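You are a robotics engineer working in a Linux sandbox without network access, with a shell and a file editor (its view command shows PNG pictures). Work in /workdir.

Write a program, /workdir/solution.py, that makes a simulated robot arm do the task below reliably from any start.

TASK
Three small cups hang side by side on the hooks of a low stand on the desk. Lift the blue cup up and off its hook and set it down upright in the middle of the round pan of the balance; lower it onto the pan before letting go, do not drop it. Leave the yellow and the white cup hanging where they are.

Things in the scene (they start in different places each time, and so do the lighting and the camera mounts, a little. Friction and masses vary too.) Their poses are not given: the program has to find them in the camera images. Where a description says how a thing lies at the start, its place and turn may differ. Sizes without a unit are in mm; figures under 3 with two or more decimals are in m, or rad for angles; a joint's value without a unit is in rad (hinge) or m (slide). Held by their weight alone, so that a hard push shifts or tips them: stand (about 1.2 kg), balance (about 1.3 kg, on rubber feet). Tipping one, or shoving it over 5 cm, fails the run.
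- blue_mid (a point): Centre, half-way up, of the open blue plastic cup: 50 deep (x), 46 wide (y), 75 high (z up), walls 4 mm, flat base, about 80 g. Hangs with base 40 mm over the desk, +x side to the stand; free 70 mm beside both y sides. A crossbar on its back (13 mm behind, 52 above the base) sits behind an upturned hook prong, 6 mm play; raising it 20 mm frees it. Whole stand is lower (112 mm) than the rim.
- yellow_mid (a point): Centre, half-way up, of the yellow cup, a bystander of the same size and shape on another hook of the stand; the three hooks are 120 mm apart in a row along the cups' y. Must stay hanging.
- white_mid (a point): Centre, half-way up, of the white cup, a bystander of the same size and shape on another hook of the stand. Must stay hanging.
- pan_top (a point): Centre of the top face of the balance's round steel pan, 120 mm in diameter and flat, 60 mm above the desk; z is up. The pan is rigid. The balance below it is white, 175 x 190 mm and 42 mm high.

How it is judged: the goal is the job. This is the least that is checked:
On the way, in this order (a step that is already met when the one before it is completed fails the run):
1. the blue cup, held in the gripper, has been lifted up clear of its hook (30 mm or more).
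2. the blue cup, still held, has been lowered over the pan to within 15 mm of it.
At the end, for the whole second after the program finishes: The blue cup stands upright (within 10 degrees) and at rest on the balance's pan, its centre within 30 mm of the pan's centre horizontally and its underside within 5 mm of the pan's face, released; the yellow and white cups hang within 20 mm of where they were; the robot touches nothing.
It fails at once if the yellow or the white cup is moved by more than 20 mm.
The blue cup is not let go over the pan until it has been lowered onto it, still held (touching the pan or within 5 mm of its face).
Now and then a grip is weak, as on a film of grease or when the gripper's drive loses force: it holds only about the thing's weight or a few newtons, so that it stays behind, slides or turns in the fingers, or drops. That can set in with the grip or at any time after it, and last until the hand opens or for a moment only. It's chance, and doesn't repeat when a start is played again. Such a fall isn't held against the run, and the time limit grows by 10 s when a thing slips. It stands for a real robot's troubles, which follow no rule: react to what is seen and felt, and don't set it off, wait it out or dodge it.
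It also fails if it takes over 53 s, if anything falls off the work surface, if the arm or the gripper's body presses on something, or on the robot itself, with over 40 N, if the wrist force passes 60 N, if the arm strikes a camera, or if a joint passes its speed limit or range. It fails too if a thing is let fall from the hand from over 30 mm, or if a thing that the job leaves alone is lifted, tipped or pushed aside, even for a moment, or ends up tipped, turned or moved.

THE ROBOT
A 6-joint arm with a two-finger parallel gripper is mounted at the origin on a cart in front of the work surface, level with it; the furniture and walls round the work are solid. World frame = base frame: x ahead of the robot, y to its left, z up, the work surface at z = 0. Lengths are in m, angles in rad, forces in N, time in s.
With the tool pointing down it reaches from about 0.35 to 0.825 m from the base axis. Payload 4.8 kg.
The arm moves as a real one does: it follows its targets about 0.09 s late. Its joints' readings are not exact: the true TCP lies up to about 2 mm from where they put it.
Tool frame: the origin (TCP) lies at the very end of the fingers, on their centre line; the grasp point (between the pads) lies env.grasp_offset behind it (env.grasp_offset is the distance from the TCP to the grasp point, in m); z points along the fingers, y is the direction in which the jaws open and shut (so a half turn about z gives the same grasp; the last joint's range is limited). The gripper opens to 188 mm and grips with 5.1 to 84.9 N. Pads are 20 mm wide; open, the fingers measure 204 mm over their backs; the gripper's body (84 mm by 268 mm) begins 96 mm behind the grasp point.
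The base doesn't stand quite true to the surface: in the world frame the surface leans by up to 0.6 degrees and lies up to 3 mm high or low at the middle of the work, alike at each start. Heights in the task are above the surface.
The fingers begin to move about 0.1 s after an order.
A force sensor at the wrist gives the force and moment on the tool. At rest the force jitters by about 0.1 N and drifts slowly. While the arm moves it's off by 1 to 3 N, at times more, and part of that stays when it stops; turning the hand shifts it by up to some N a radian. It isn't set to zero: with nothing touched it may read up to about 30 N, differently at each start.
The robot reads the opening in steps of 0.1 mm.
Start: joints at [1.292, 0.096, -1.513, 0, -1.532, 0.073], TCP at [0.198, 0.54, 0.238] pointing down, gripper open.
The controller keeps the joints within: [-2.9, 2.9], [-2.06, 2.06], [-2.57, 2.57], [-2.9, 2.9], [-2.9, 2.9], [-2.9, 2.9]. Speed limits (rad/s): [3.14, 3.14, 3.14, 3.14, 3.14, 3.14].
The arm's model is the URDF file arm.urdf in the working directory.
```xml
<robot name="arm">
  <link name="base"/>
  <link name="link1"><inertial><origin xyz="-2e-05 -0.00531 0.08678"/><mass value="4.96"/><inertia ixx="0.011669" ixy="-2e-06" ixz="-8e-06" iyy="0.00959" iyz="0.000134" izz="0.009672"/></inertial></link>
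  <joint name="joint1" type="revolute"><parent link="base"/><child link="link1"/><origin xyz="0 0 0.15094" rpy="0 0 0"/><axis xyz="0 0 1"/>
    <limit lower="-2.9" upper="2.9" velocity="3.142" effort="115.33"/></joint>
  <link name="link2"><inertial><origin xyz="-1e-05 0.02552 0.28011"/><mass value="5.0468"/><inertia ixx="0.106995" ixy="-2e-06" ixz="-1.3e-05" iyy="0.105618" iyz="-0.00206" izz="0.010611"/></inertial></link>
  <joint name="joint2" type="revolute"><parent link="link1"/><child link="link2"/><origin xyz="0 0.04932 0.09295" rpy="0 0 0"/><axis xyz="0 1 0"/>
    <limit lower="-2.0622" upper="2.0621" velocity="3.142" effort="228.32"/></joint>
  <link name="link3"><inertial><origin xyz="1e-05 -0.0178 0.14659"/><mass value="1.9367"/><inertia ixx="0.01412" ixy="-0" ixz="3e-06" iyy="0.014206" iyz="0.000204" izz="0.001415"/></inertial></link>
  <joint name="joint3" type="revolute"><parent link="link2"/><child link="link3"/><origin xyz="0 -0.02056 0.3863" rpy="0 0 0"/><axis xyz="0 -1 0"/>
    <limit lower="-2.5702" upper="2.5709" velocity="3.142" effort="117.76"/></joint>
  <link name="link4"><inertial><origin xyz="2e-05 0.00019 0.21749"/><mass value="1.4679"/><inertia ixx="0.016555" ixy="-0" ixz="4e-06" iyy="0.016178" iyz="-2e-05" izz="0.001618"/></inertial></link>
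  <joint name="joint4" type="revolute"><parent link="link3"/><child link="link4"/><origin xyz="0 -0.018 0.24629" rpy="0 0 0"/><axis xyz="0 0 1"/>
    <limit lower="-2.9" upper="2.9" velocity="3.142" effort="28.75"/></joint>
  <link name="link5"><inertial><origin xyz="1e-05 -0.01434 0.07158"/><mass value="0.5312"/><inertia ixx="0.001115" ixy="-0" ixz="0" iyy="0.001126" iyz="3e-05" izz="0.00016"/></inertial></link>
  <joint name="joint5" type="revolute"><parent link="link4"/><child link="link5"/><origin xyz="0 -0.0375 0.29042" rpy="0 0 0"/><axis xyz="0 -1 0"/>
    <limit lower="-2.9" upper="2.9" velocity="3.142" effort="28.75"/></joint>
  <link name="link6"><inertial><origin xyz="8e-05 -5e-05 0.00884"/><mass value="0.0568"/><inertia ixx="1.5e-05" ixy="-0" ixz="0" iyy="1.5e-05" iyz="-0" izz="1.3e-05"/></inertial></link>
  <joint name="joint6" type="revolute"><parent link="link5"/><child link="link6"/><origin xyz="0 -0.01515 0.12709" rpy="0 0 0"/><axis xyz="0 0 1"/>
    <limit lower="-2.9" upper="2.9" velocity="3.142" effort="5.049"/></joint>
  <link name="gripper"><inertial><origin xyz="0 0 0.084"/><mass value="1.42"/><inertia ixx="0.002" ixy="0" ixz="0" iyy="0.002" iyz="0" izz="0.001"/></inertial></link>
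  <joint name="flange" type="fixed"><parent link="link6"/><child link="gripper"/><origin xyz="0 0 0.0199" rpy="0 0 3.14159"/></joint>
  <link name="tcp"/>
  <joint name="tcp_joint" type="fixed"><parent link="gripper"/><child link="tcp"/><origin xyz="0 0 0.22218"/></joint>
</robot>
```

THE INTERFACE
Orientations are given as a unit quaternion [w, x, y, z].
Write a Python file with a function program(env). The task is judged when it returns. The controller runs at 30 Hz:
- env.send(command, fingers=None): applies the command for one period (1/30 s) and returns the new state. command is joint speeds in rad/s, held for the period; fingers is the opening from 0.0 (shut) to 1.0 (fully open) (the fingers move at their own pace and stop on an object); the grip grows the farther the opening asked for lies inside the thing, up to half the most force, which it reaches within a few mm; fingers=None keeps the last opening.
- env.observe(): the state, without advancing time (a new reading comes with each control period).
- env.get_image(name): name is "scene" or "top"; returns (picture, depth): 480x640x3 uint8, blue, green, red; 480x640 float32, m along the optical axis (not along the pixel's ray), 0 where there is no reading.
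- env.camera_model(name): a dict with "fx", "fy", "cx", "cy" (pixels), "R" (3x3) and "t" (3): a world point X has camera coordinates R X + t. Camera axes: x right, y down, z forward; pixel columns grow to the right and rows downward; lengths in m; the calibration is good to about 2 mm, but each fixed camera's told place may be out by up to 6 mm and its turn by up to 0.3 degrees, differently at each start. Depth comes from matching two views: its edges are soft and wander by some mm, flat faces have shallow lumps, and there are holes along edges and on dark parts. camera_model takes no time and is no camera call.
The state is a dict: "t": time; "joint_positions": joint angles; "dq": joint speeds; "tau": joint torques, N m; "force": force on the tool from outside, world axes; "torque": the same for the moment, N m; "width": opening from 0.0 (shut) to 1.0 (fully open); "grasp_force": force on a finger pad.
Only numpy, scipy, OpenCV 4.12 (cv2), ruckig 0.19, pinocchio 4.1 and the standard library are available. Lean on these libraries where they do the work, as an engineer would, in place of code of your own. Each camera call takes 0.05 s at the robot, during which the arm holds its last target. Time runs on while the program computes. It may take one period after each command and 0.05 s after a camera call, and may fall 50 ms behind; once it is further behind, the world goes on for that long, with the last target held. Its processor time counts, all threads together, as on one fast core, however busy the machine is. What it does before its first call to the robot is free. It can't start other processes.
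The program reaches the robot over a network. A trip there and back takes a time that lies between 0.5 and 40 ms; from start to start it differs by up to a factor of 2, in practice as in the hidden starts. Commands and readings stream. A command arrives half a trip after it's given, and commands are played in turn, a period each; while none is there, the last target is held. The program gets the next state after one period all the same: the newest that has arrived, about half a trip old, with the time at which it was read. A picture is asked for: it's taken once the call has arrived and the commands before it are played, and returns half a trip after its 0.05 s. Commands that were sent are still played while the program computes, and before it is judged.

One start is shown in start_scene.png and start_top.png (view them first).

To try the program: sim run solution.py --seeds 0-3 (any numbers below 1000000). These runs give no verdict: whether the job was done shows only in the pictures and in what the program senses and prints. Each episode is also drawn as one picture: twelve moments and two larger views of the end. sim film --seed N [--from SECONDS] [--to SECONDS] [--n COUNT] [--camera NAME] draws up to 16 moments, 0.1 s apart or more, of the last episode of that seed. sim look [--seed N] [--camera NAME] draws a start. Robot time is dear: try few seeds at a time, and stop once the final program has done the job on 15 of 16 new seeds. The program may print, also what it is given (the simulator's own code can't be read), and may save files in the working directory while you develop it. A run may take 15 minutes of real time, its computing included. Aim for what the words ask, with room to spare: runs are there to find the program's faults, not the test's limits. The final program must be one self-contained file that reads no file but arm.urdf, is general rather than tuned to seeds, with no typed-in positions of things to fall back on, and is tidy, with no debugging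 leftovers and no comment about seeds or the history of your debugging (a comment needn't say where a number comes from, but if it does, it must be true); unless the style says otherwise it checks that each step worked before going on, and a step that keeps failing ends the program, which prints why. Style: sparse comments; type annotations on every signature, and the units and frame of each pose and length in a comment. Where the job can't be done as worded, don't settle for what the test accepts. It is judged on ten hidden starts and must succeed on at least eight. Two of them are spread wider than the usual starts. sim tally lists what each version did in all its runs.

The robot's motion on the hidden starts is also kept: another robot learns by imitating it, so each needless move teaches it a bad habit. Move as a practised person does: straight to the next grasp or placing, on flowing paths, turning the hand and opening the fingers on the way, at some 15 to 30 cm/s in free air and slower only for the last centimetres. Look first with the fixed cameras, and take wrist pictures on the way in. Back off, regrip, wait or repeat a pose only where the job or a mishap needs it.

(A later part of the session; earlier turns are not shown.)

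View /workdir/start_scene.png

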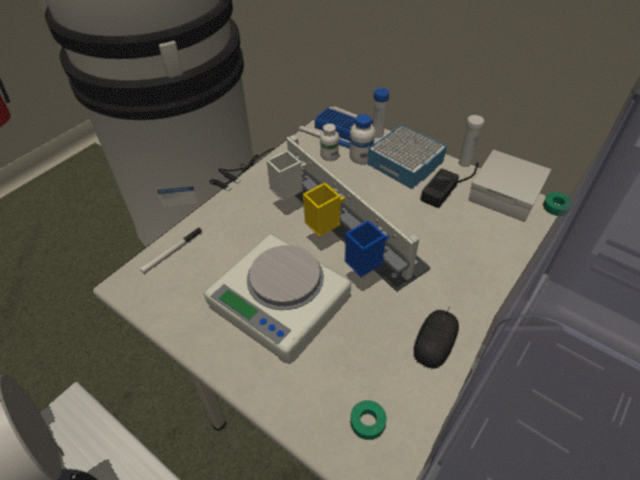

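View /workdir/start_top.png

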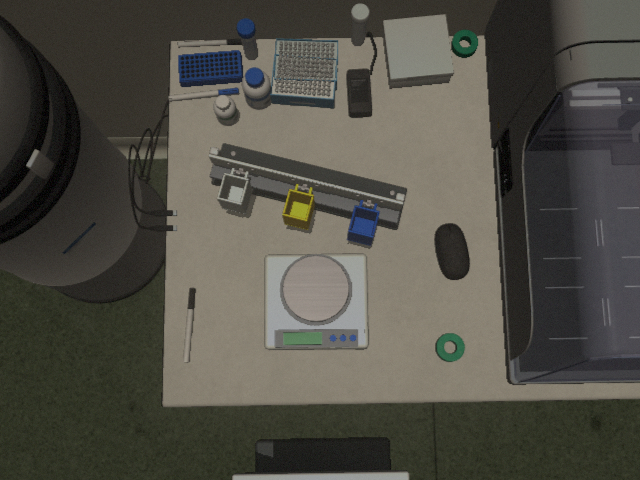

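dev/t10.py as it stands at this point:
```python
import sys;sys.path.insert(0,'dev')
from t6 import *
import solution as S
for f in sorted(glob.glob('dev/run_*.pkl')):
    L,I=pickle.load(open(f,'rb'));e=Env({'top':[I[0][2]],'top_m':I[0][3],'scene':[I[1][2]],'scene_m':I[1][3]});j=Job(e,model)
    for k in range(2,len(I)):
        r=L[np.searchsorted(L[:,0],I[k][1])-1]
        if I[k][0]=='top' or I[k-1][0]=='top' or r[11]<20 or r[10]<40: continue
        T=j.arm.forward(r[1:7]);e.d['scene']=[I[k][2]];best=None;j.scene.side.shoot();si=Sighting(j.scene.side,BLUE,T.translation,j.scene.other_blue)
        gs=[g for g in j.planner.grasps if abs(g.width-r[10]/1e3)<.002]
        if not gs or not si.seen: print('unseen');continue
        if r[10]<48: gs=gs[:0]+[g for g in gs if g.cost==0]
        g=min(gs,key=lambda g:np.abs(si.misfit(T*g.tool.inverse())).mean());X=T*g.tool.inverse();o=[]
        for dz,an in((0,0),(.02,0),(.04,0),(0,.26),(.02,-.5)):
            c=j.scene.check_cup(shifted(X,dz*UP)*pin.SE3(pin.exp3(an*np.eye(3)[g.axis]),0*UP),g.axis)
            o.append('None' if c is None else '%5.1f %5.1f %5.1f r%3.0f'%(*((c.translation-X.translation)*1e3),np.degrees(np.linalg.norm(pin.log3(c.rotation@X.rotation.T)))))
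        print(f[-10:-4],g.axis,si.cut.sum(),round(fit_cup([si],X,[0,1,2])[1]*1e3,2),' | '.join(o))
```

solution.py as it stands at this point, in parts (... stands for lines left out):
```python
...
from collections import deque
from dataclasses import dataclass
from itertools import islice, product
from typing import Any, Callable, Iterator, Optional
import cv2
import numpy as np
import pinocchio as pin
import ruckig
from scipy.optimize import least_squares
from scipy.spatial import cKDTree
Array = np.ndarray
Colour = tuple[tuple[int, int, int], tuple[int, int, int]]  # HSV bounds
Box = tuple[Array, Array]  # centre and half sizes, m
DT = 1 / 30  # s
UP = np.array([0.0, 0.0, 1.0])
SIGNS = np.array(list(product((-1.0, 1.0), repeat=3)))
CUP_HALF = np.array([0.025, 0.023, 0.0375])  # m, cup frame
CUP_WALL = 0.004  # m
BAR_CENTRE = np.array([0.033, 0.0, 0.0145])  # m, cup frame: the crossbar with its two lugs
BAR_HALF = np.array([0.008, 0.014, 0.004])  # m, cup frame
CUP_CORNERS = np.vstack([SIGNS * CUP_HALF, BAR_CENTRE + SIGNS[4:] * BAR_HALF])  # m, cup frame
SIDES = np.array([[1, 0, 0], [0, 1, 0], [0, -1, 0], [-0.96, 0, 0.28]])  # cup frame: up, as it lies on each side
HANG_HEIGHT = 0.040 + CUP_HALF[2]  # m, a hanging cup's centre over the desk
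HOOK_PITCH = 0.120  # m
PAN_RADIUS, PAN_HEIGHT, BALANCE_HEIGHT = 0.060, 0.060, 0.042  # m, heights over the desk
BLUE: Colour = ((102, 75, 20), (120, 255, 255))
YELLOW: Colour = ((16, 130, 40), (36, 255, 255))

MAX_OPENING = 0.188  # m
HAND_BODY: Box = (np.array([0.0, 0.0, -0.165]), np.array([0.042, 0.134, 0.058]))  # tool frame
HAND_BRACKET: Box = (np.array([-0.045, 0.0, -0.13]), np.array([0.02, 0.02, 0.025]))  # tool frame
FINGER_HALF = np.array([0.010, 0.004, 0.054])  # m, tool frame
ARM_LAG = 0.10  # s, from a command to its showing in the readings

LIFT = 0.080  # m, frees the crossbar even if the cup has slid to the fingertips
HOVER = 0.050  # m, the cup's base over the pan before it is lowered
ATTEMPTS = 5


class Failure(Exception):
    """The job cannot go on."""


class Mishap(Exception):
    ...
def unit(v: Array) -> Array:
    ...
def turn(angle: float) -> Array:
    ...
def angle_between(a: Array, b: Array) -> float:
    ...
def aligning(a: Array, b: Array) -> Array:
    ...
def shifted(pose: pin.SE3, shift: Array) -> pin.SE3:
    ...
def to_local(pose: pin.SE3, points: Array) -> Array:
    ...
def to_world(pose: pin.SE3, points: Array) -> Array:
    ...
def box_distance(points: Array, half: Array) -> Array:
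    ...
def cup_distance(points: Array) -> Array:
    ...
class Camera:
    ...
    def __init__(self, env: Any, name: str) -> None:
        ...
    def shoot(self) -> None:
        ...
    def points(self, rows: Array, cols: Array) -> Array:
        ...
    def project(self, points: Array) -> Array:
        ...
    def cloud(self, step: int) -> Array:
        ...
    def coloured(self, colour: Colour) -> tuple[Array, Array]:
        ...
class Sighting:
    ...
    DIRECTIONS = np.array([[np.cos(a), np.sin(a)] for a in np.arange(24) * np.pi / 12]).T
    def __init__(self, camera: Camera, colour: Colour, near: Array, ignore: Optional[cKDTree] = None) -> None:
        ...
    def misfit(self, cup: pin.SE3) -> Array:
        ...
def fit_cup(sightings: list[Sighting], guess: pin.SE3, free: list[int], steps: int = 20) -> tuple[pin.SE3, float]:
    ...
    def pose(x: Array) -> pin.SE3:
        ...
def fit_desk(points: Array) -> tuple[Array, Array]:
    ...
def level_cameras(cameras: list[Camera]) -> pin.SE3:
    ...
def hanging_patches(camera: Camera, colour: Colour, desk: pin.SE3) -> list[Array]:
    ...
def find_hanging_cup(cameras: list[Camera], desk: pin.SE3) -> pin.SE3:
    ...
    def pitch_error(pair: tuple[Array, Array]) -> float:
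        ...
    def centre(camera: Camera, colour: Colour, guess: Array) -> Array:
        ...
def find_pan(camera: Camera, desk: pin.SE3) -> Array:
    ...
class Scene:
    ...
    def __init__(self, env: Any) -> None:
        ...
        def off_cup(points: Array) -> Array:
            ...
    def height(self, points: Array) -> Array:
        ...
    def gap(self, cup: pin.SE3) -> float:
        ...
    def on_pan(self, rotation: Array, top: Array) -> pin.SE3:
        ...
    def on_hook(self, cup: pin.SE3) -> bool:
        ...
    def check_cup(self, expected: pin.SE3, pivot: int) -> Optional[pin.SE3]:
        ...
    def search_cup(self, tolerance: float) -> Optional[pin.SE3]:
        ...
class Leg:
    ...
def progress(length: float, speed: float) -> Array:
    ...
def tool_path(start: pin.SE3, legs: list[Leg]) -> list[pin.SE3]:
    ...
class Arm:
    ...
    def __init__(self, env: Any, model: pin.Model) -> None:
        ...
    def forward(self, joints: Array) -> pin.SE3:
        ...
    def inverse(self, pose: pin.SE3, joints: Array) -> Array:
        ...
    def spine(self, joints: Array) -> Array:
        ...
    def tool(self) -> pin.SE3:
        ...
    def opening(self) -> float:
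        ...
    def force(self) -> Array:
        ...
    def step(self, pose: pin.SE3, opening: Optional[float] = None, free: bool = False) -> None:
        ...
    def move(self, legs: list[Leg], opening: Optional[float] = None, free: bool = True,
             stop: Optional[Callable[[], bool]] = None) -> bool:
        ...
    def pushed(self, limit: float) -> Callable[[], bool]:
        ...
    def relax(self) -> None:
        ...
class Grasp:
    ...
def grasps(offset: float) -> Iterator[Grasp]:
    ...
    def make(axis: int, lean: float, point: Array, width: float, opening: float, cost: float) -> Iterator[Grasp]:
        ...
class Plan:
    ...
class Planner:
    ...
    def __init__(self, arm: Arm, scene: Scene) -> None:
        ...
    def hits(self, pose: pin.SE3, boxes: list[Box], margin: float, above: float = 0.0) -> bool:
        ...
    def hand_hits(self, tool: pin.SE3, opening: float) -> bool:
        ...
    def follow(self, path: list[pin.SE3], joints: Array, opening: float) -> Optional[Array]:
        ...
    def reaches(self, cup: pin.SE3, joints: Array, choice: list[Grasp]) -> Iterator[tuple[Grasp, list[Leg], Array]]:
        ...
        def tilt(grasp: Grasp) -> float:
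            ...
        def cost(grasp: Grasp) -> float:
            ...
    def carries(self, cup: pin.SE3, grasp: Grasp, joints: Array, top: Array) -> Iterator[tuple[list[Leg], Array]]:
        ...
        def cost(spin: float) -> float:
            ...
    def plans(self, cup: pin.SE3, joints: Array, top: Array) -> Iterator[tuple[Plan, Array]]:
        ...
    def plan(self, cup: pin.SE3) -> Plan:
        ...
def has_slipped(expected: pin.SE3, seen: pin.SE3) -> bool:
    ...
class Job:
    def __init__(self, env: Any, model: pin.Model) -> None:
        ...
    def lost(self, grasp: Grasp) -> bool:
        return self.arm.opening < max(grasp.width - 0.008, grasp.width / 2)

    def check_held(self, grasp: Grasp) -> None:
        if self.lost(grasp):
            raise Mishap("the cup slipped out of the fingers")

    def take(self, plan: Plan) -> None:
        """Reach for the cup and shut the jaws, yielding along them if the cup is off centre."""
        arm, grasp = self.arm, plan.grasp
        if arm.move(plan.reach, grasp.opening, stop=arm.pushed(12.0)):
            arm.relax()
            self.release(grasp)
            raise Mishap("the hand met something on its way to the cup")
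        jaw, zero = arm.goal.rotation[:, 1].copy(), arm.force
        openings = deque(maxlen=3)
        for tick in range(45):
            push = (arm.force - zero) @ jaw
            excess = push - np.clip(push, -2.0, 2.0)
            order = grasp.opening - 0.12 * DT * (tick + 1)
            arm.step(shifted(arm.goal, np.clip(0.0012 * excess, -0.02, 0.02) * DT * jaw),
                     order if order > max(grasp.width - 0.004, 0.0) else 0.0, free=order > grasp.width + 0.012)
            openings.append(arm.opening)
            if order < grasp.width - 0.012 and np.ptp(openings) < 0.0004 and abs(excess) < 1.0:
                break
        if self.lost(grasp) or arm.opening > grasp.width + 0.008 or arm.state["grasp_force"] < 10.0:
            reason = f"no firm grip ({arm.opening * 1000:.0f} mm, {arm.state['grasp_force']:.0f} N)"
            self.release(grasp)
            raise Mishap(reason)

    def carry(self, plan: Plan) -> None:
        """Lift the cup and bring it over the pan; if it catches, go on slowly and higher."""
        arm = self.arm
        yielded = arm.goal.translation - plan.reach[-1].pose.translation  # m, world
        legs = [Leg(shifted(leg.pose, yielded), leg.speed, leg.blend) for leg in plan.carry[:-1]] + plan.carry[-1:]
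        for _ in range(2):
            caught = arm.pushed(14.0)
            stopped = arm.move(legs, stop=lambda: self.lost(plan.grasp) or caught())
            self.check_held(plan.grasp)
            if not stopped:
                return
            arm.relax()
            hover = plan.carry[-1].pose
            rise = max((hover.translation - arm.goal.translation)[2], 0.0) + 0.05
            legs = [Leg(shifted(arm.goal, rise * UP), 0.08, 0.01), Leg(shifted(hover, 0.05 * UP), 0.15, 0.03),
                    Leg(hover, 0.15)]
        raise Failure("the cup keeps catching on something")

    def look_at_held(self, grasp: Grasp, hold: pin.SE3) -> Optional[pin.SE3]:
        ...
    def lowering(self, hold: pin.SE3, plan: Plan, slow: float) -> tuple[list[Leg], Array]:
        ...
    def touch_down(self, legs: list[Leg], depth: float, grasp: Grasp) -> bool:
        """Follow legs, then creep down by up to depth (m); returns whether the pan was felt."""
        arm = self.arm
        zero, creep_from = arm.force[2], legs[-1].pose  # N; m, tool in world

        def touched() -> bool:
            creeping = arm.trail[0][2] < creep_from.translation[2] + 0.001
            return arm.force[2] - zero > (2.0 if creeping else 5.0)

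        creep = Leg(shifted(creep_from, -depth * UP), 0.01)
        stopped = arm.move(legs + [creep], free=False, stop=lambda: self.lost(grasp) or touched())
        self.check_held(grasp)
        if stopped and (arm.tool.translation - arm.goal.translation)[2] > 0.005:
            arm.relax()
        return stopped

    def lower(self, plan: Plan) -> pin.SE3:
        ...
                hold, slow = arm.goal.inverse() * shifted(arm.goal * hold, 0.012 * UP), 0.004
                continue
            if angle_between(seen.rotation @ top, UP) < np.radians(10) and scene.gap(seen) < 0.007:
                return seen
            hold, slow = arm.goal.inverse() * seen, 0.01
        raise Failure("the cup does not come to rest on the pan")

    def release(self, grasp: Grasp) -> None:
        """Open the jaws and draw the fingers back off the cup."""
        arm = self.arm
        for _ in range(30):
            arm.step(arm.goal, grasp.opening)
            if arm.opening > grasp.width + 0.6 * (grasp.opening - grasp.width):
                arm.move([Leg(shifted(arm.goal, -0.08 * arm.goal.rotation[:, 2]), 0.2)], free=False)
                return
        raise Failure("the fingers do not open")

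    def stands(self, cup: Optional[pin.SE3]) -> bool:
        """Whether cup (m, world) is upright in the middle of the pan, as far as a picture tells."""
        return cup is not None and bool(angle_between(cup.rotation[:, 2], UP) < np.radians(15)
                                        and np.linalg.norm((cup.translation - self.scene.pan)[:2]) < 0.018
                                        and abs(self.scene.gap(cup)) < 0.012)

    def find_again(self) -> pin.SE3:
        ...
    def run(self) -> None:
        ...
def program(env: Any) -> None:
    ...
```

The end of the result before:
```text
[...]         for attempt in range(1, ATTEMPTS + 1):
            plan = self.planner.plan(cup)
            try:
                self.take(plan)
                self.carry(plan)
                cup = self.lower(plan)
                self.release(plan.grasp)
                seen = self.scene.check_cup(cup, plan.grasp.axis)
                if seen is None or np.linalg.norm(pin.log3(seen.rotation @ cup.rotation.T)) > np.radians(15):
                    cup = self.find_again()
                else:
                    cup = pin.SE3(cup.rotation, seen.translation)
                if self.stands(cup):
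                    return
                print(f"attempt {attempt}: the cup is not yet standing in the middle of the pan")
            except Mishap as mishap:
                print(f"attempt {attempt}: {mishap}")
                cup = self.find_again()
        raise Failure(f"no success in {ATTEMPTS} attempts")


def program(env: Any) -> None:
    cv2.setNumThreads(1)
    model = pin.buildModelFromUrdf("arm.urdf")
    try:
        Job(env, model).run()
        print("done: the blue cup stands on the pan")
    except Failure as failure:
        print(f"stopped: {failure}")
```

```bash
cd /workdir; python3 - <<'E'
s=open('solution.py').read()
a=s.index("    def take(self");b=s.index("    def carry(self, plan")
s=s[:a]+'''    def shut(self, grasp: Grasp) -> None:
        """Shut the jaws on the cup, yielding along them if it is off centre."""
        arm = self.arm
        jaw, zero, start = arm.goal.rotation[:, 1].copy(), arm.force, arm.opening
        openings = deque(maxlen=3)
        for tick in range(45):
            push = (arm.force - zero) @ jaw
            excess = push - np.clip(push, -2.0, 2.0)
            order = start - 0.12 * DT * (tick + 1)
            arm.step(shifted(arm.goal, np.clip(0.0012 * excess, -0.02, 0.02) * DT * jaw),
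                     order if order > max(grasp.width - 0.004, 0.0) else 0.0, free=order > grasp.width + 0.012)
            openings.append(arm.opening)
            if order < grasp.width - 0.012 and np.ptp(openings) < 0.0004 and abs(excess) < 1.0:
                return

    def open(self, grasp: Grasp) -> None:
        for _ in range(30):
            self.arm.step(self.arm.goal, grasp.opening)
            if self.arm.opening > grasp.width + 0.6 * (grasp.opening - grasp.width):
                return
        raise Failure("the fingers do not open")

    def release(self, grasp: Grasp) -> None:
        """Open the jaws and draw the fingers back off the cup."""
        self.open(grasp)
        self.arm.move([Leg(shifted(self.arm.goal, -0.08 * self.arm.goal.rotation[:, 2]), 0.2)], free=False)

    def take(self, plan: Plan) -> None:
        """Reach for the cup and grip it; a weak grip is renewed once on the spot."""
        arm, grasp = self.arm, plan.grasp

        def between_pads() -> bool:
            return not self.lost(grasp) and arm.opening < grasp.width + 0.008

        if arm.move(plan.reach, grasp.opening, stop=arm.pushed(12.0)):
            arm.relax()
            self.release(grasp)
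            raise Mishap("the hand met something on its way to the cup")
        self.shut(grasp)
        if between_pads() and arm.state["grasp_force"] < FIRM_GRIP:
            print("the grip is weak; gripping again")
            self.open(grasp)
            self.shut(grasp)
        if not between_pads() or arm.state["grasp_force"] < FIRM_GRIP:
            reason = f"no firm grip ({arm.opening * 1000:.0f} mm, {arm.state['grasp_force']:.0f} N)"
            self.release(grasp)
            raise Mishap(reason)

'''+s[b:]
a=s.rindex("    def release(self");b=s.index("    def stands(self")
s=s[:a]+s[b:]
s=s.replace("ATTEMPTS = 5","FIRM_GRIP = 10.0  # N, on a pad\nATTEMPTS = 5")
s=s.replace('''        zero, creep_from = arm.force[2], legs[-1].pose  # N; m, tool in world

        def touched() -> bool:
            creeping = arm.trail[0][2] < creep_from.translation[2] + 0.001
            return arm.force[2] - zero > (2.0 if creeping else 5.0)
''','''        creep_from = legs[-1].pose  # m, tool in world
        zero = creep_zero = arm.force[2]  # N

        def touched() -> bool:
            nonlocal creep_zero
            if arm.trail[0][2] > creep_from.translation[2] + 0.001:
                creep_zero = max(arm.force[2], zero - 1.0)
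            return arm.force[2] > min(zero + 5.0, creep_zero + 2.0)
''')
s=s.replace('''    def stands(self, cup: Optional[pin.SE3])''','''    def stands(self, cup: pin.SE3)''').replace('''        return cup is not None and bool(angle_between(cup.rotation[:, 2], UP) < np.radians(15)
                                        and np.linalg.norm((cup.translation - self.scene.pan)[:2]) < 0.018
                                        and abs(self.scene.gap(cup)) < 0.012)''','''        off_centre = np.linalg.norm((cup.translation - self.scene.pan)[:2])
        return bool(angle_between(cup.rotation[:, 2], UP) < np.radians(15) and off_centre < 0.018
                    and abs(self.scene.gap(cup)) < 0.012)''')
s=s.replace("creep_zero = max(arm.force[2], zero - 1.0)","creep_zero = max(arm.force[2], zero)")
open('solution.py','w').write(s)
E
for s in $(seq 200 229); do sim look --seed $s --camera scene | awk '{print $2}'; done > dev/looks.txt
python3 -c "
import cv2,numpy as np
o=[]
for f in open('dev/looks.txt').read().split():
    i=cv2.imread(f)[130:360,160:480];h=cv2.cvtColor(i,cv2.COLOR_BGR2HSV)
    for lo,c in((55,(0,255,0)),(75,(0,0,255)),(95,(255,255,0))): i[cv2.inRange(h,(102,lo,20),(120,255,255))>0]=c
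    o.append(i)
cv2.imwrite('dev/z.png',np.vstack([np.hstack(o[k*6:k*6+6]) for k in range(5)]))"
```

View /workdir/dev/z.png

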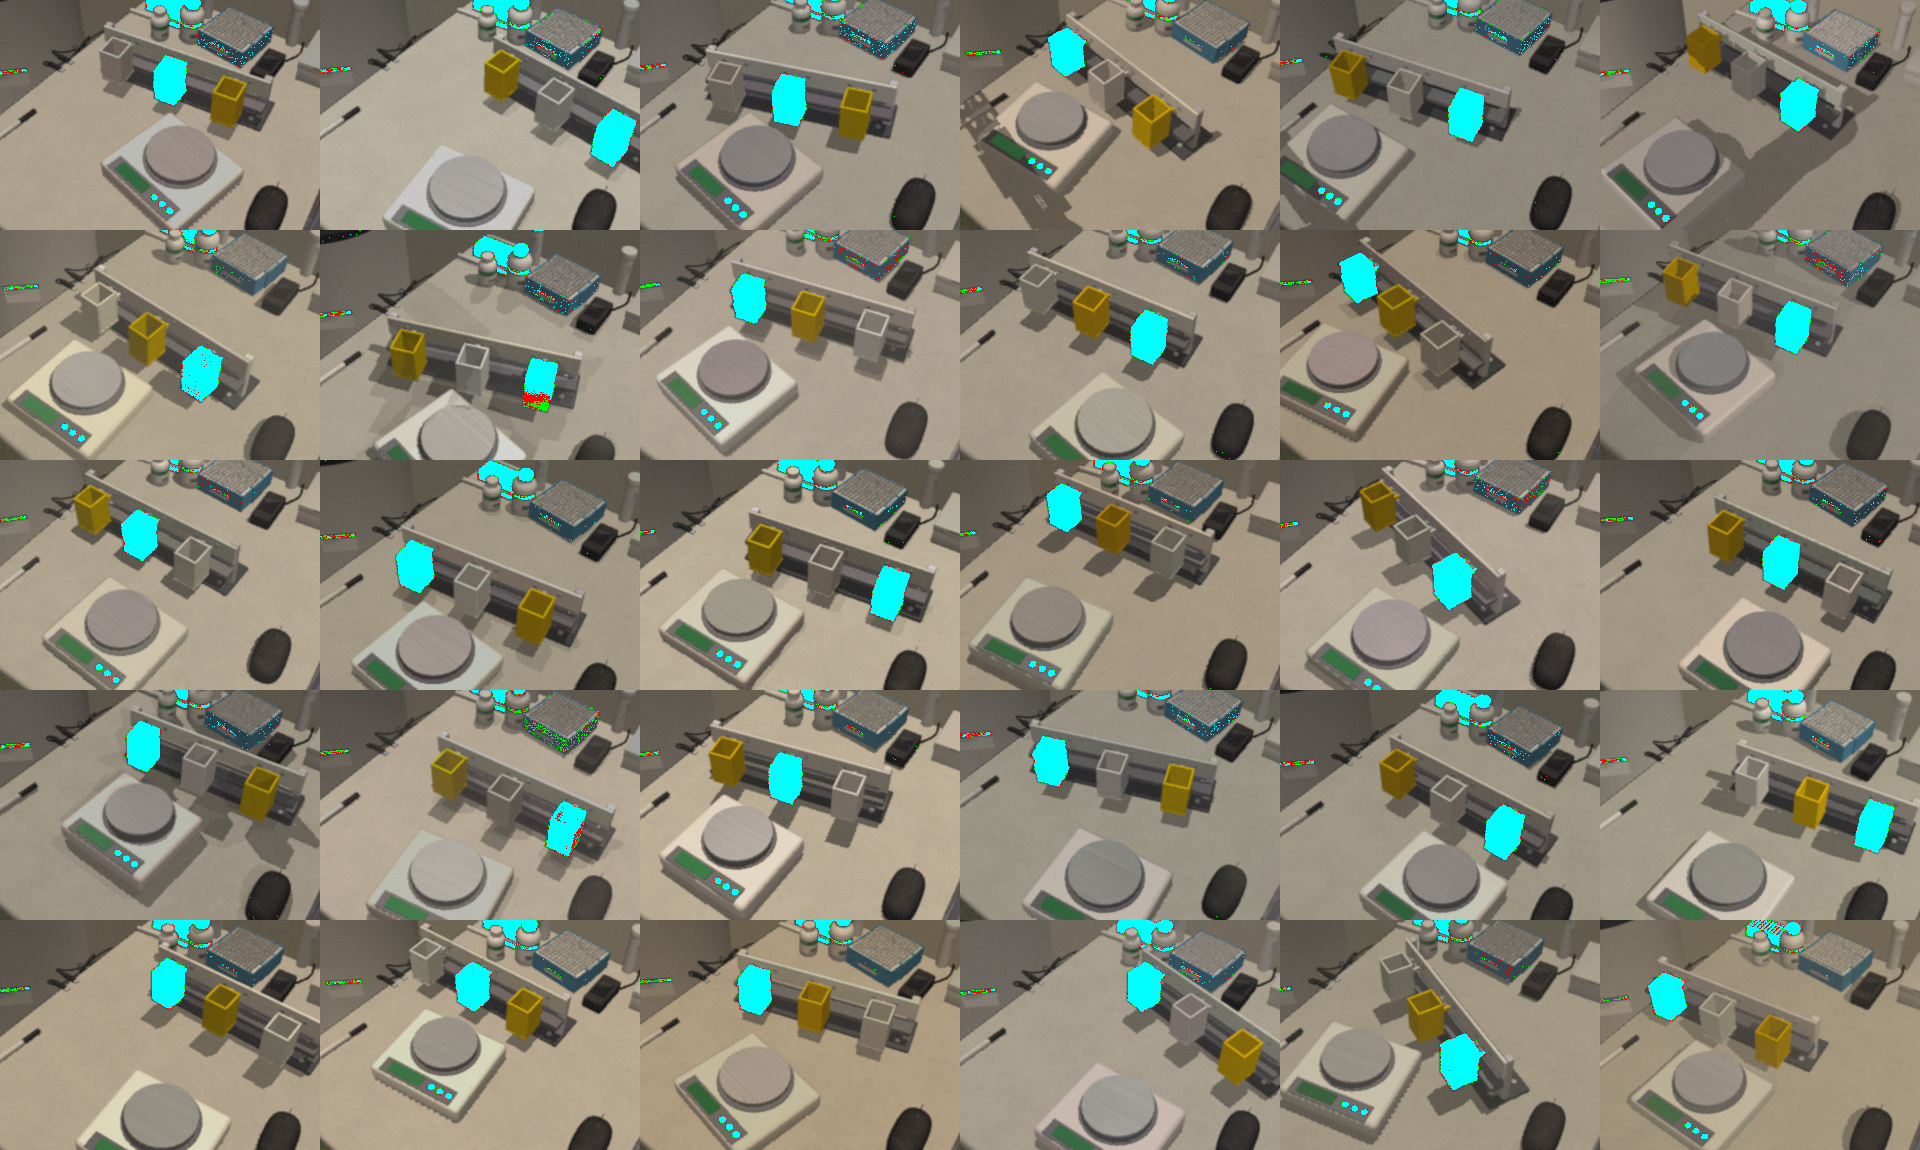

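```bash
cd /workdir; python3 - <<'E'
s=open('solution.py').read()
s=s.replace("((102, 75, 20), (120, 255, 255))","((102, 55, 20), (124, 255, 255))").replace("((16, 130, 40)","((16, 120, 40)")
open('solution.py','w').write(s)
import cv2,numpy as np
for c in(((102,55,20),(124,255,255)),((16,120,40),(36,255,255))):
  r=[]
  for i in range(1,37):
    h=cv2.cvtColor(cv2.imread(f'pics/look_{i}.png')[130:400,165:480],cv2.COLOR_BGR2HSV);n,l,st,_=cv2.connectedComponentsWithStats(cv2.inRange(h,*c));r.append([int(a) for a in st[1:,4] if a>150])
  print(r)
E
OMP_NUM_THREADS=1 python3 dev/t10.py | cut -c1-66
cat solution.py dev/tail.py > dev/logged.py; for s in 201 207 228; do sim run dev/logged.py --seeds $s; done
(cat solution.py dev/tail.py dev/fault.py; echo "DELAY,DUR,WIDTH=1.5,.25,50") > dev/f.py; sim run dev/f.py --seeds 103
```

```text
[[980], [1076], [1034], [1094], [1110], [1148], [1101], [988], [1034], [1194], [1021], [993], [1059], [1012], [1095], [1023], [1145], [976], [1134], [1009], [1104], [1100], [1008], [1071], [1126], [1047], [1040], [988], [1074], [1166], [1058], [977], [986], [1024], [1129], [949]]
[[991], [979], [1008], [1010], [1170], [975], [1003], [1046], [1040], [1084], [1074], [1067], [1156], [978], [1180], [1038], [1053], [1043], [965], [1016], [1013], [1012], [1038], [1074], [991], [982], [1122], [1064], [1095], [1049], [1110], [1050], [1090], [963], [1011], [1135]]
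520522 1 13 0.91   1.4  -2.3  -0.2 r  0 |   0.2  -4.5   2.0 r  0 |
720854 1 10 0.71  -0.1   1.1   2.7 r  0 |  -0.1   1.1   2.8 r  0 |
782203 1 10 0.65   0.8  -1.0   3.7 r  0 |   0.7  -1.1   3.8 r  0 |
349628 1 11 0.61  -2.1   1.4   0.7 r  0 |  -2.1   1.4   0.7 r  0 |
817533 1 9 0.92   0.4  -1.8   1.0 r  0 |  -0.7  -3.0   3.0 r  0 | 
858615 1 11 0.79  -1.1   1.4   0.1 r  0 |  -1.2   1.2   0.4 r  0 |
844278 0 14 2.34 -14.1   6.6   9.6 r 85 | None | -14.7   7.4   9.0
844278 0 13 2.64 None | None | -12.2   4.8  15.9 r 73 | -12.2   4.
279214 0 11 0.65  -0.7   0.1   4.5 r  0 |  -1.1  -0.9   6.7 r  0 |
279214 0 13 0.85  -1.2  -0.1   6.6 r  0 |  -1.2  -0.5   6.7 r  0 |
279214 0 1 0.78   0.1   0.7   1.3 r  0 |   0.0   0.7   1.3 r  0 | 
162547 0 2 0.83  -6.3   2.4   4.2 r  0 |  -6.3   2.4   4.2 r  0 | 
662908 1 6 0.74   1.5  -4.3  -0.3 r  0 |   1.5  -4.3  -0.3 r  0 | 
591696 0 0 0.67  -3.6  -2.7  -1.1 r  0 |  -3.6  -2.7  -1.1 r  0 | 
137620 1 4 0.87   0.3   1.0   1.9 r  0 |  -1.0  -0.4   4.5 r  0 | 
481929 0 14 0.82  -0.9  -2.6   2.5 r  0 |  -0.9  -2.9   2.8 r  0 |
071052 1 11 1.13  -0.2   0.1   2.9 r  0 |  -0.4  -0.6   3.7 r  0 |
seed 201: ran (10.54 s, 0.23 s of it while the program computed)
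  peaks (forces smoothed over 0.04 s; joint_speed as a share of its limit): {'wrist_N': 8.62, 'joint_speed': 0.23}
  printed:
      [0.33] plan (([0.6617, -0.2163, 0.0754], [-0.0, 0.0, -3.0]), 0, 0.004, 1.0, [0.0, 0.0, 1.0], 2, 3)
      [5.00] take ('trim', [1.3, 3.7, -2.5], 'err', [0.1, 2.0, -1.9], 3.8, 42.4)
      [7.26] check_cup ([1.9, 1.6, -1.4], [0.0, -0.0, -0.0], 'gap', 48.6, 'off', [2.1, 1.6])
      [8.12] touch_down (True, 0.2)
      [9.24] check_cup ([2.5, 0.7, -2.2], [0.0, -0.0, -0.0], 'gap', -0.4, 'off', [2.7, 0.6])
    done: the blue cup stands on the pan
seed 201 drawn, picture: /workdir/pics/film_25_201.png
1 run
seed 207: ran (9.92 s, 0.15 s of it while the program computed)
  peaks (forces smoothed over 0.04 s; joint_speed as a share of its limit): {'wrist_N': 6.24, 'joint_speed': 0.21}
  printed:
      [0.25] plan (([0.5845, -0.1245, 0.0773], [-0.0, 0.0, 21.0]), 1, 0.046, 0.0, [0.0, 0.0, 1.0], 2, 3)
      [4.68] take ('trim', [0.5, 3.4, -2.1], 'err', [-0.6, 1.8, -1.6], 45.7, 42.4)
      [6.54] check_cup ([1.5, -2.1, 0.2], [-0.0, -0.0, -0.0], 'gap', 50.2, 'off', [2.3, -1.3])
      [7.47] touch_down (True, -0.0)
      [8.62] check_cup ([-0.6, -3.9, 4.6], [-0.0, -0.0, -0.0], 'gap', 5.7, 'off', [1.0, -3.8])
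    done: the blue cup stands on the pan
seed 207 drawn, picture: /workdir/pics/film_26_207.png
1 run
seed 228: ran (10.12 s, 0.21 s of it while the program computed)
  peaks (forces smoothed over 0.04 s; joint_speed as a share of its limit): {'wrist_N': 7.42, 'joint_speed': 0.54}
  printed:
      [0.31] plan (([0.5439, -0.0918, 0.0774], [-0.0, 0.0, -27.0]), 1, 0.046, 0.0, [0.0, 0.0, 1.0], 2, 3)
      [4.54] take ('trim', [-0.0, 3.1, -2.7], 'err', [-1.2, 1.5, -2.5], 45.7, 42.4)
      [6.60] check_cup ([4.2, -2.4, 0.7], [0.0, -0.0, -0.0], 'gap', 50.6, 'off', [-1.9, -4.2])
      [7.67] touch_down (True, -1.5)
      [8.82] check_cup ([4.8, -3.2, 0.2], [0.0, -0.0, -0.0], 'gap', -0.1, 'off', [-2.7, -4.9])
    done: the blue cup stands on the pan
seed 228 drawn, picture: /workdir/pics/film_27_228.png
1 run
seed 103: ran (33.87 s, 1.95 s of it while the program computed)
  peaks (forces smoothed over 0.04 s; joint_speed as a share of its limit): {'wrist_N': 6.09, 'joint_speed': 0.59}
  printed:
      [0.34] plan (([0.6297, -0.0948, 0.0738], [0.0, 0.0, 30.0]), 1, 0.046, 0.0, [0.0, 0.0, 1.0], 2, 4)
      [4.78] take ('trim', [0.6, 3.7, -2.1], 'err', [0.1, 1.6, -1.5], 45.7, 42.4)
    attempt 1: the cup slipped out of the fingers
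      [7.92] search_cup ([0.5561, -0.0879, 0.0229], [90.0, 0.0, 64.0])
      [10.43] search_cup ([0.5573, -0.0881, 0.0219], [90.0, 0.0, 65.0])
      [10.79] plan (([0.5573, -0.0881, 0.0219], [90.0, 0.0, 65.0]), 0, 0.05, 2.17, [0.0, 1.0, 0.0], 3, 3)
      [14.69] take ('trim', [0.8, 1.9, -1.0], 'err', [-0.1, 0.6, -0.9], 49.8, 42.3)
      [16.75] check_cup ([1.3, 0.9, 1.9], [-0.0, -0.0, 0.0], 'gap', 50.9, 'off', [1.9, 1.4])
      [17.55] touch_down (True, 2.9)
      [18.63] check_cup ([0.5, 2.4, 1.8], [-0.0, -0.0, 0.0], 'gap', 4.8, 'off', [1.9, 0.6])
    attempt 2: the cup is not yet standing in the middle of the pan
      [18.97] plan (([0.4251, -0.0014, 0.0849], [90.0, -0.0, 95.0]), 0, 0.05, 1.09, [0.0, 0.0, 1.0], 3, 2)
      [21.90] take ('trim', [-0.1, 1.9, -1.2], 'err', [-0.5, 0.5, -0.5], 49.8, 42.3)
      [24.34] check_cup None
      [27.77] touch_down (True, -27.2)
      [29.02] check_cup None
      [29.97] search_cup None
      [32.58] search_cup ([0.4219, 0.004, 0.0975], [0.0, -0.0, 155.0])
    done: the blue cup stands on the pan
seed 103 drawn, picture: /workdir/pics/film_28_103.png
1 run
```

View /workdir/pics/film_25_201.png

View /workdir/pics/film_27_228.png

```bash
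cd /workdir; sed -n '1,/^# -* the job/p' solution.py | sed -n '108,215p;265,330p'; python3 -m pyflakes solution.py 2>&1 | head
```

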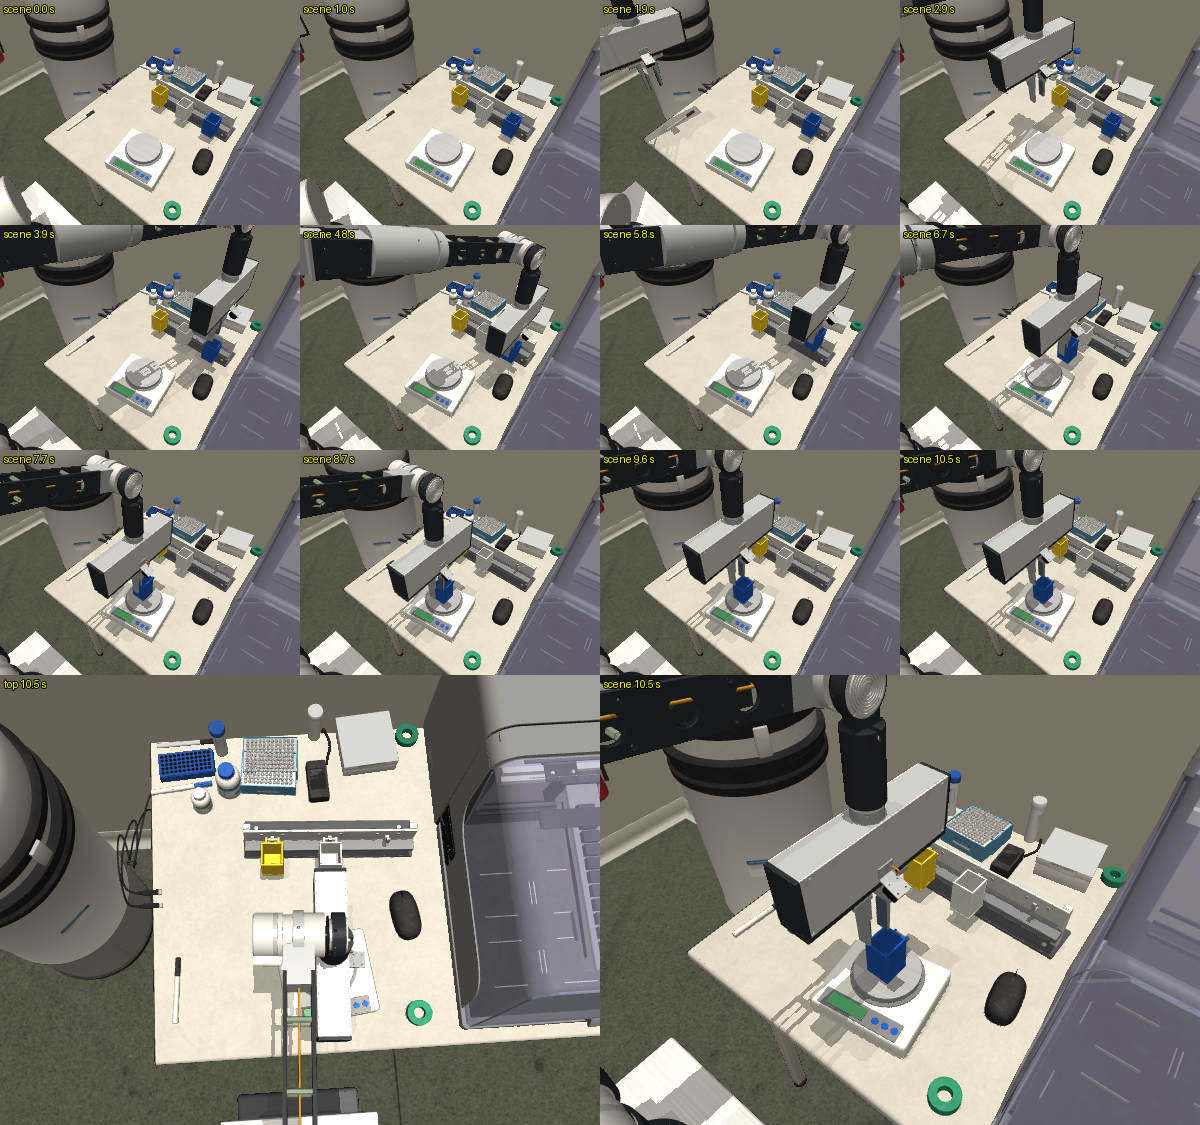

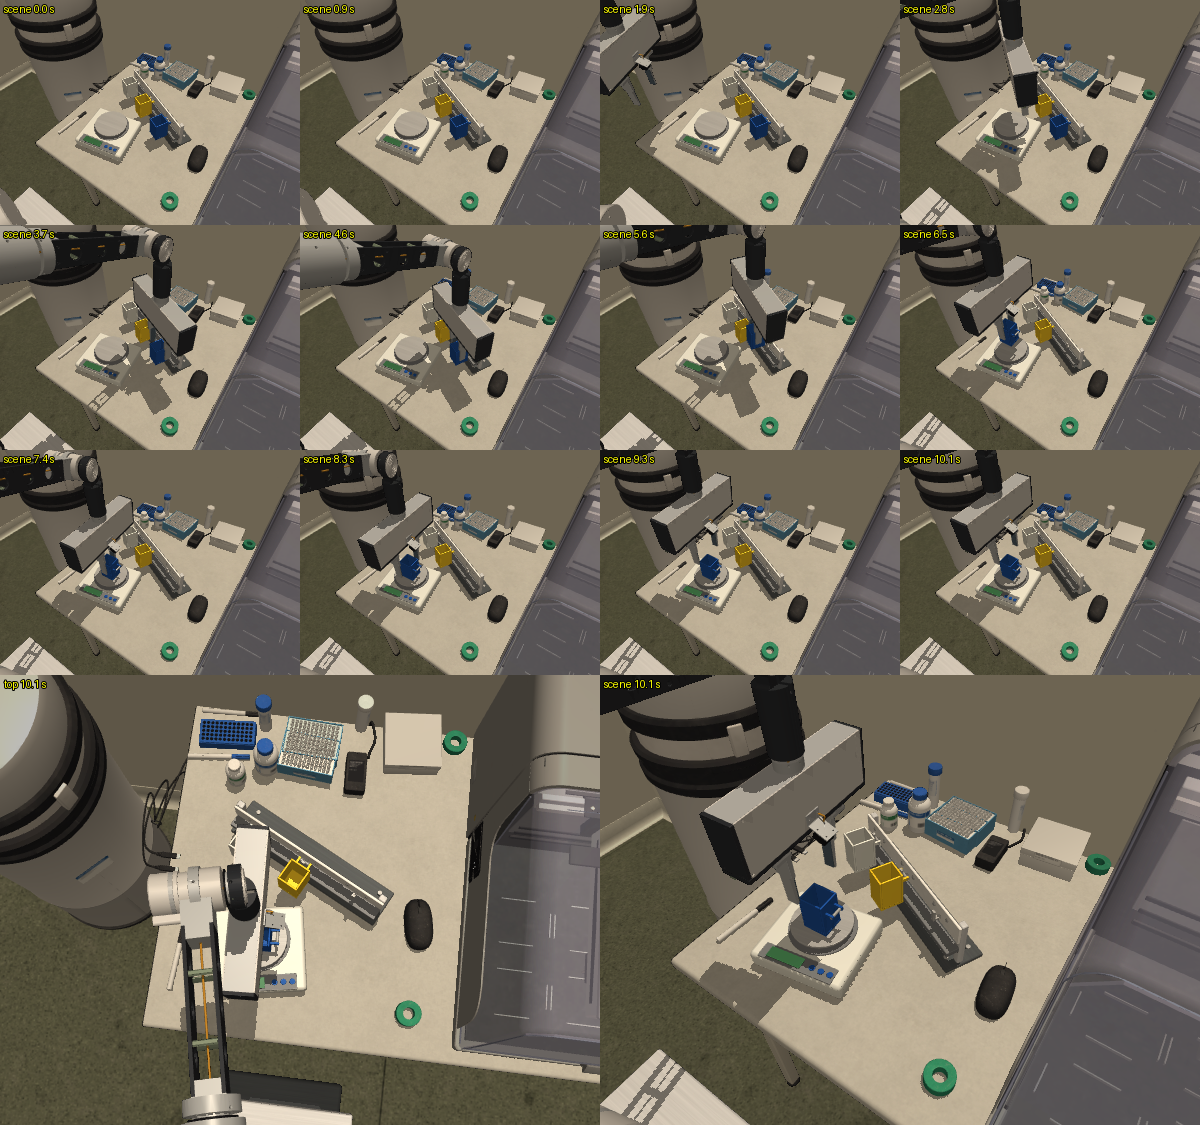

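```text

class Camera:
    """A fixed camera and its last picture."""

    def __init__(self, env: Any, name: str) -> None:
        model = env.camera_model(name)
        self.env, self.name = env, name
        self.focal = np.array([model["fx"], model["fy"]])  # px
        self.centre = np.array([model["cx"], model["cy"]])  # px
        self.pose = pin.SE3(np.array(model["R"]), np.array(model["t"])).inverse()  # m, camera in world
        self.hsv = self.depth = np.empty(0)

    def shoot(self) -> None:
        picture, depth = self.env.get_image(self.name)
        self.depth = cv2.medianBlur(depth, 5)
        self.hsv = cv2.cvtColor(picture, cv2.COLOR_BGR2HSV)

    def points(self, rows: Array, cols: Array) -> Array:
        """World points (m) of pixels."""
        rays = np.c_[(np.c_[cols, rows] - self.centre) / self.focal, np.ones(len(rows))]
        return to_world(self.pose, rays * self.depth[rows, cols, None])

    def project(self, points: Array) -> Array:
        """Pixels (column, row) of world points (m)."""
        local = to_local(self.pose, points)
        return local[:, :2] / local[:, 2:] * self.focal + self.centre

    def cloud(self, step: int) -> Array:
        """World points (m) of every step-th pixel, without the smeared ones at depth edges."""
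        jump = cv2.morphologyEx(self.depth, cv2.MORPH_GRADIENT, np.ones((3, 3), np.uint8))
        rows, cols = np.nonzero(((self.depth > 0) & (jump < 0.025))[::step, ::step])
        return self.points(rows * step, cols * step)

    def coloured(self, colour: Colour) -> tuple[Array, Array]:
        """Pixels (row, column) of a colour and their world points (m)."""
        pixels = np.argwhere((cv2.inRange(self.hsv, *colour) > 0) & (self.depth > 0))
        return pixels, self.points(*pixels.T)


class Sighting:
    """What one camera shows of a cup near a point (m, world), leaving out the points in ignore."""

    DIRECTIONS = np.array([[np.cos(a), np.sin(a)] for a in np.arange(24) * np.pi / 12]).T

    def __init__(self, camera: Camera, colour: Colour, near: Array, ignore: Optional[cKDTree] = None) -> None:
        pixels, points = camera.coloured(colour)
        keep = np.linalg.norm(points - near, axis=1) < 0.085
        if ignore is not None:
            keep[keep] = np.isinf(ignore.query(points[keep], distance_upper_bound=0.008)[0])
        mask = np.zeros(camera.depth.shape, np.uint8)
        mask[tuple(pixels[keep].T)] = 255
        mask = cv2.dilate(mask, np.ones((5, 5), np.uint8)) & cv2.inRange(camera.hsv, *colour)
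        _, labels, stats, _ = cv2.connectedComponentsWithStats(mask)
        mask[(stats[:, cv2.CC_STAT_AREA] < 40)[labels]] = 0
        inner = np.argwhere((cv2.erode(mask, np.ones((3, 3), np.uint8)) > 0) & (camera.depth > 0))
        self.camera = camera
        self.seen = len(inner) >= 100
        if not self.seen:
            return
        points = camera.points(*inner.T)
        self.points = points[::len(points) // 100]  # m, world
        self.pixel = np.linalg.norm(near - camera.pose.translation) / camera.focal[0]  # m per px
        pixels = np.argwhere(mask)
        reach = pixels[:, ::-1] @ self.DIRECTIONS
        self.outline = reach.max(axis=0) + 0.5  # px, support function

        # Where the outline borders on something higher than the cup, the cup may go on behind it.
        rim = np.argwhere((cv2.dilate(mask, np.ones((9, 9), np.uint8)) > mask) & (camera.depth > 0))
        rim_heights = camera.points(*rim.T)[:, 2]
        self.cut = np.zeros(len(self.outline), bool)
        for i, tip in enumerate(pixels[reach.argmax(axis=0)]):
            own = points[np.argsort(np.abs(inner - tip).sum(axis=1))[:12], 2].max()
            self.cut[i] = np.sum(rim_heights[np.abs(rim - tip).max(axis=1) <= 4] > own + 0.006) >= 3

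    def misfit(self, cup: pin.SE3) -> Array:
        """Depth and outline residuals (m) for a pose of the cup."""
        model = (self.camera.project(to_world(cup, CUP_CORNERS)) @ self.DIRECTIONS).max(axis=0)
        excess = (self.outline - model) * self.pixel
        weight = np.where(excess > 0, 1.5, np.where(self.cut, 0.05, 1.0))
        return np.r_[0.5 * cup_distance(to_local(cup, self.points)), weight * excess]


def fit_cup(sightings: list[Sighting], guess: pin.SE3, free: list[int], steps: int = 20) -> tuple[pin.SE3, float]:
    """The cup's pose and mean misfit (m). free picks from the cup frame's (x, y, z, rx, ry, rz)."""
    def pose(x: Array) -> pin.SE3:
        twist = np.zeros(6)
        twist[free] = x
        return guess * pin.SE3(pin.exp3(twist[3:] / 0.04), twist[:3])

    fit = least_squares(lambda x: np.concatenate([s.misfit(pose(x)) for s in sightings]),
                        np.zeros(len(free)), loss="soft_l1", f_scale=0.001, x_scale=0.005,
                        ftol=1e-3, gtol=None, max_nfev=steps)
    return pose(fit.x), float(np.abs(fit.fun).mean())


def fit_desk(points: Array) -> tuple[Array, Array]:
    """A point (m, world) of the desk's plane, and its normal."""
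    points = points[(np.abs(points[:, 2]) < 0.02) & (points[:, 0] > 0.25)]
    if len(points) < 300:
        raise Failure("the desk is not in view")
    terms = np.c_[points[:, :2], np.ones(len(points))]
    keep = np.ones(len(points), bool)
    for band in (0.008, 0.006, 0.005, 0.005):
        plane = np.linalg.lstsq(terms[keep], points[keep, 2], rcond=None)[0]
        keep = np.abs(terms @ plane - points[:, 2]) < band
    return points[keep].mean(axis=0), unit(np.r_[-plane[:2], 1.0])



    blues = [centre(camera, BLUE, pair[0]) for camera in cameras]
    row = facing.T @ (blues[0] - centre(top, YELLOW, pair[1]))
    blue = np.mean(blues, axis=0)
    for camera, seen in zip(cameras, blues):
        camera.pose = shifted(camera.pose, blue - seen)
    return pin.SE3(facing @ turn(-np.arctan(row[0] / row[1])), blue)


def find_pan(camera: Camera, desk: pin.SE3) -> Array:
    """Centre of the pan's face (m, world): a disc at the pan's height amid a ring at the balance's."""
    cell = 0.004  # m
    points = to_local(desk, camera.cloud(1))
    points = points[(points[:, 2] > 0.03) & (points[:, 2] < 0.07)]
    corner = points[:, :2].min(axis=0)
    cells = ((points[:, :2] - corner) / cell).astype(int)
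    high = points[:, 2] > (PAN_HEIGHT + BALANCE_HEIGHT) / 2
    layers = np.zeros((2, *(cells.max(axis=0) + 1)), np.float32)
    layers[high.astype(int), cells[:, 0], cells[:, 1]] = 1
    radius = np.hypot(*np.mgrid[-21:22, -21:22]) * cell
    disc, ring = radius < PAN_RADIUS, (radius > PAN_RADIUS + 0.004) & (radius < PAN_RADIUS + 0.024)
    score = (cv2.filter2D(layers[1], -1, disc / disc.sum(), borderType=cv2.BORDER_CONSTANT)
             * cv2.filter2D(layers[0], -1, ring / ring.sum(), borderType=cv2.BORDER_CONSTANT))
    if score.max() < 0.3:
        raise Failure("the balance's pan is not in view")
    centre = corner + (np.array(np.unravel_index(score.argmax(), score.shape)) + 0.5) * cell
    face = points[high, :2]
    for _ in range(4):
        centre = face[np.linalg.norm(face - centre, axis=1) < PAN_RADIUS + 0.006].mean(axis=0)
    return to_world(desk, np.r_[centre, PAN_HEIGHT])


class Scene:
    """What the fixed cameras show. All in the world frame, m."""

    def __init__(self, env: Any) -> None:
        self.side = Camera(env, "scene")
        self.cameras = [Camera(env, "top"), self.side]
        for camera in self.cameras:
            camera.shoot()
        self.desk = level_cameras(self.cameras)
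        self.up = self.desk.rotation[:, 2].copy()
        self.hook = find_hanging_cup(self.cameras, self.desk)
        self.pan = find_pan(self.cameras[0], self.desk)

        def off_cup(points: Array) -> Array:
            return points[box_distance(to_local(self.hook, points), CUP_HALF) > 0.02]

        points = np.vstack([camera.cloud(3) for camera in self.cameras])
        points = off_cup(points[(self.height(points) > 0.012) & (points[:, 0] > 0.25) & (points[:, 0] < 1.1)])
        voxels = np.floor(points / 0.01).astype(np.int64) @ [1 << 24, 1 << 12, 1]
        points = points[np.unique(voxels, return_index=True)[1]]
        self.obstacles = cKDTree(np.vstack([points, self.side.pose.translation + 0.05 * SIGNS]))
        self.other_blue = cKDTree(off_cup(np.vstack([camera.coloured(BLUE)[1] for camera in self.cameras])))

    def height(self, points: Array) -> Array:
        """Height (m) of world points over the desk."""
        return (points - self.desk.translation) @ self.up

    def gap(self, cup: pin.SE3) -> float:
        """Height (m) of the cup's lowest corner over the pan's face."""
        return float(self.height(to_world(cup, CUP_CORNERS)).min()) - PAN_HEIGHT

    def on_pan(self, rotation: Array, top: Array) -> pin.SE3:
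        """The cup resting in the pan's middle, turned from rotation until its axis top (cup frame) is up."""
        height = -(CUP_CORNERS @ top).min()
```

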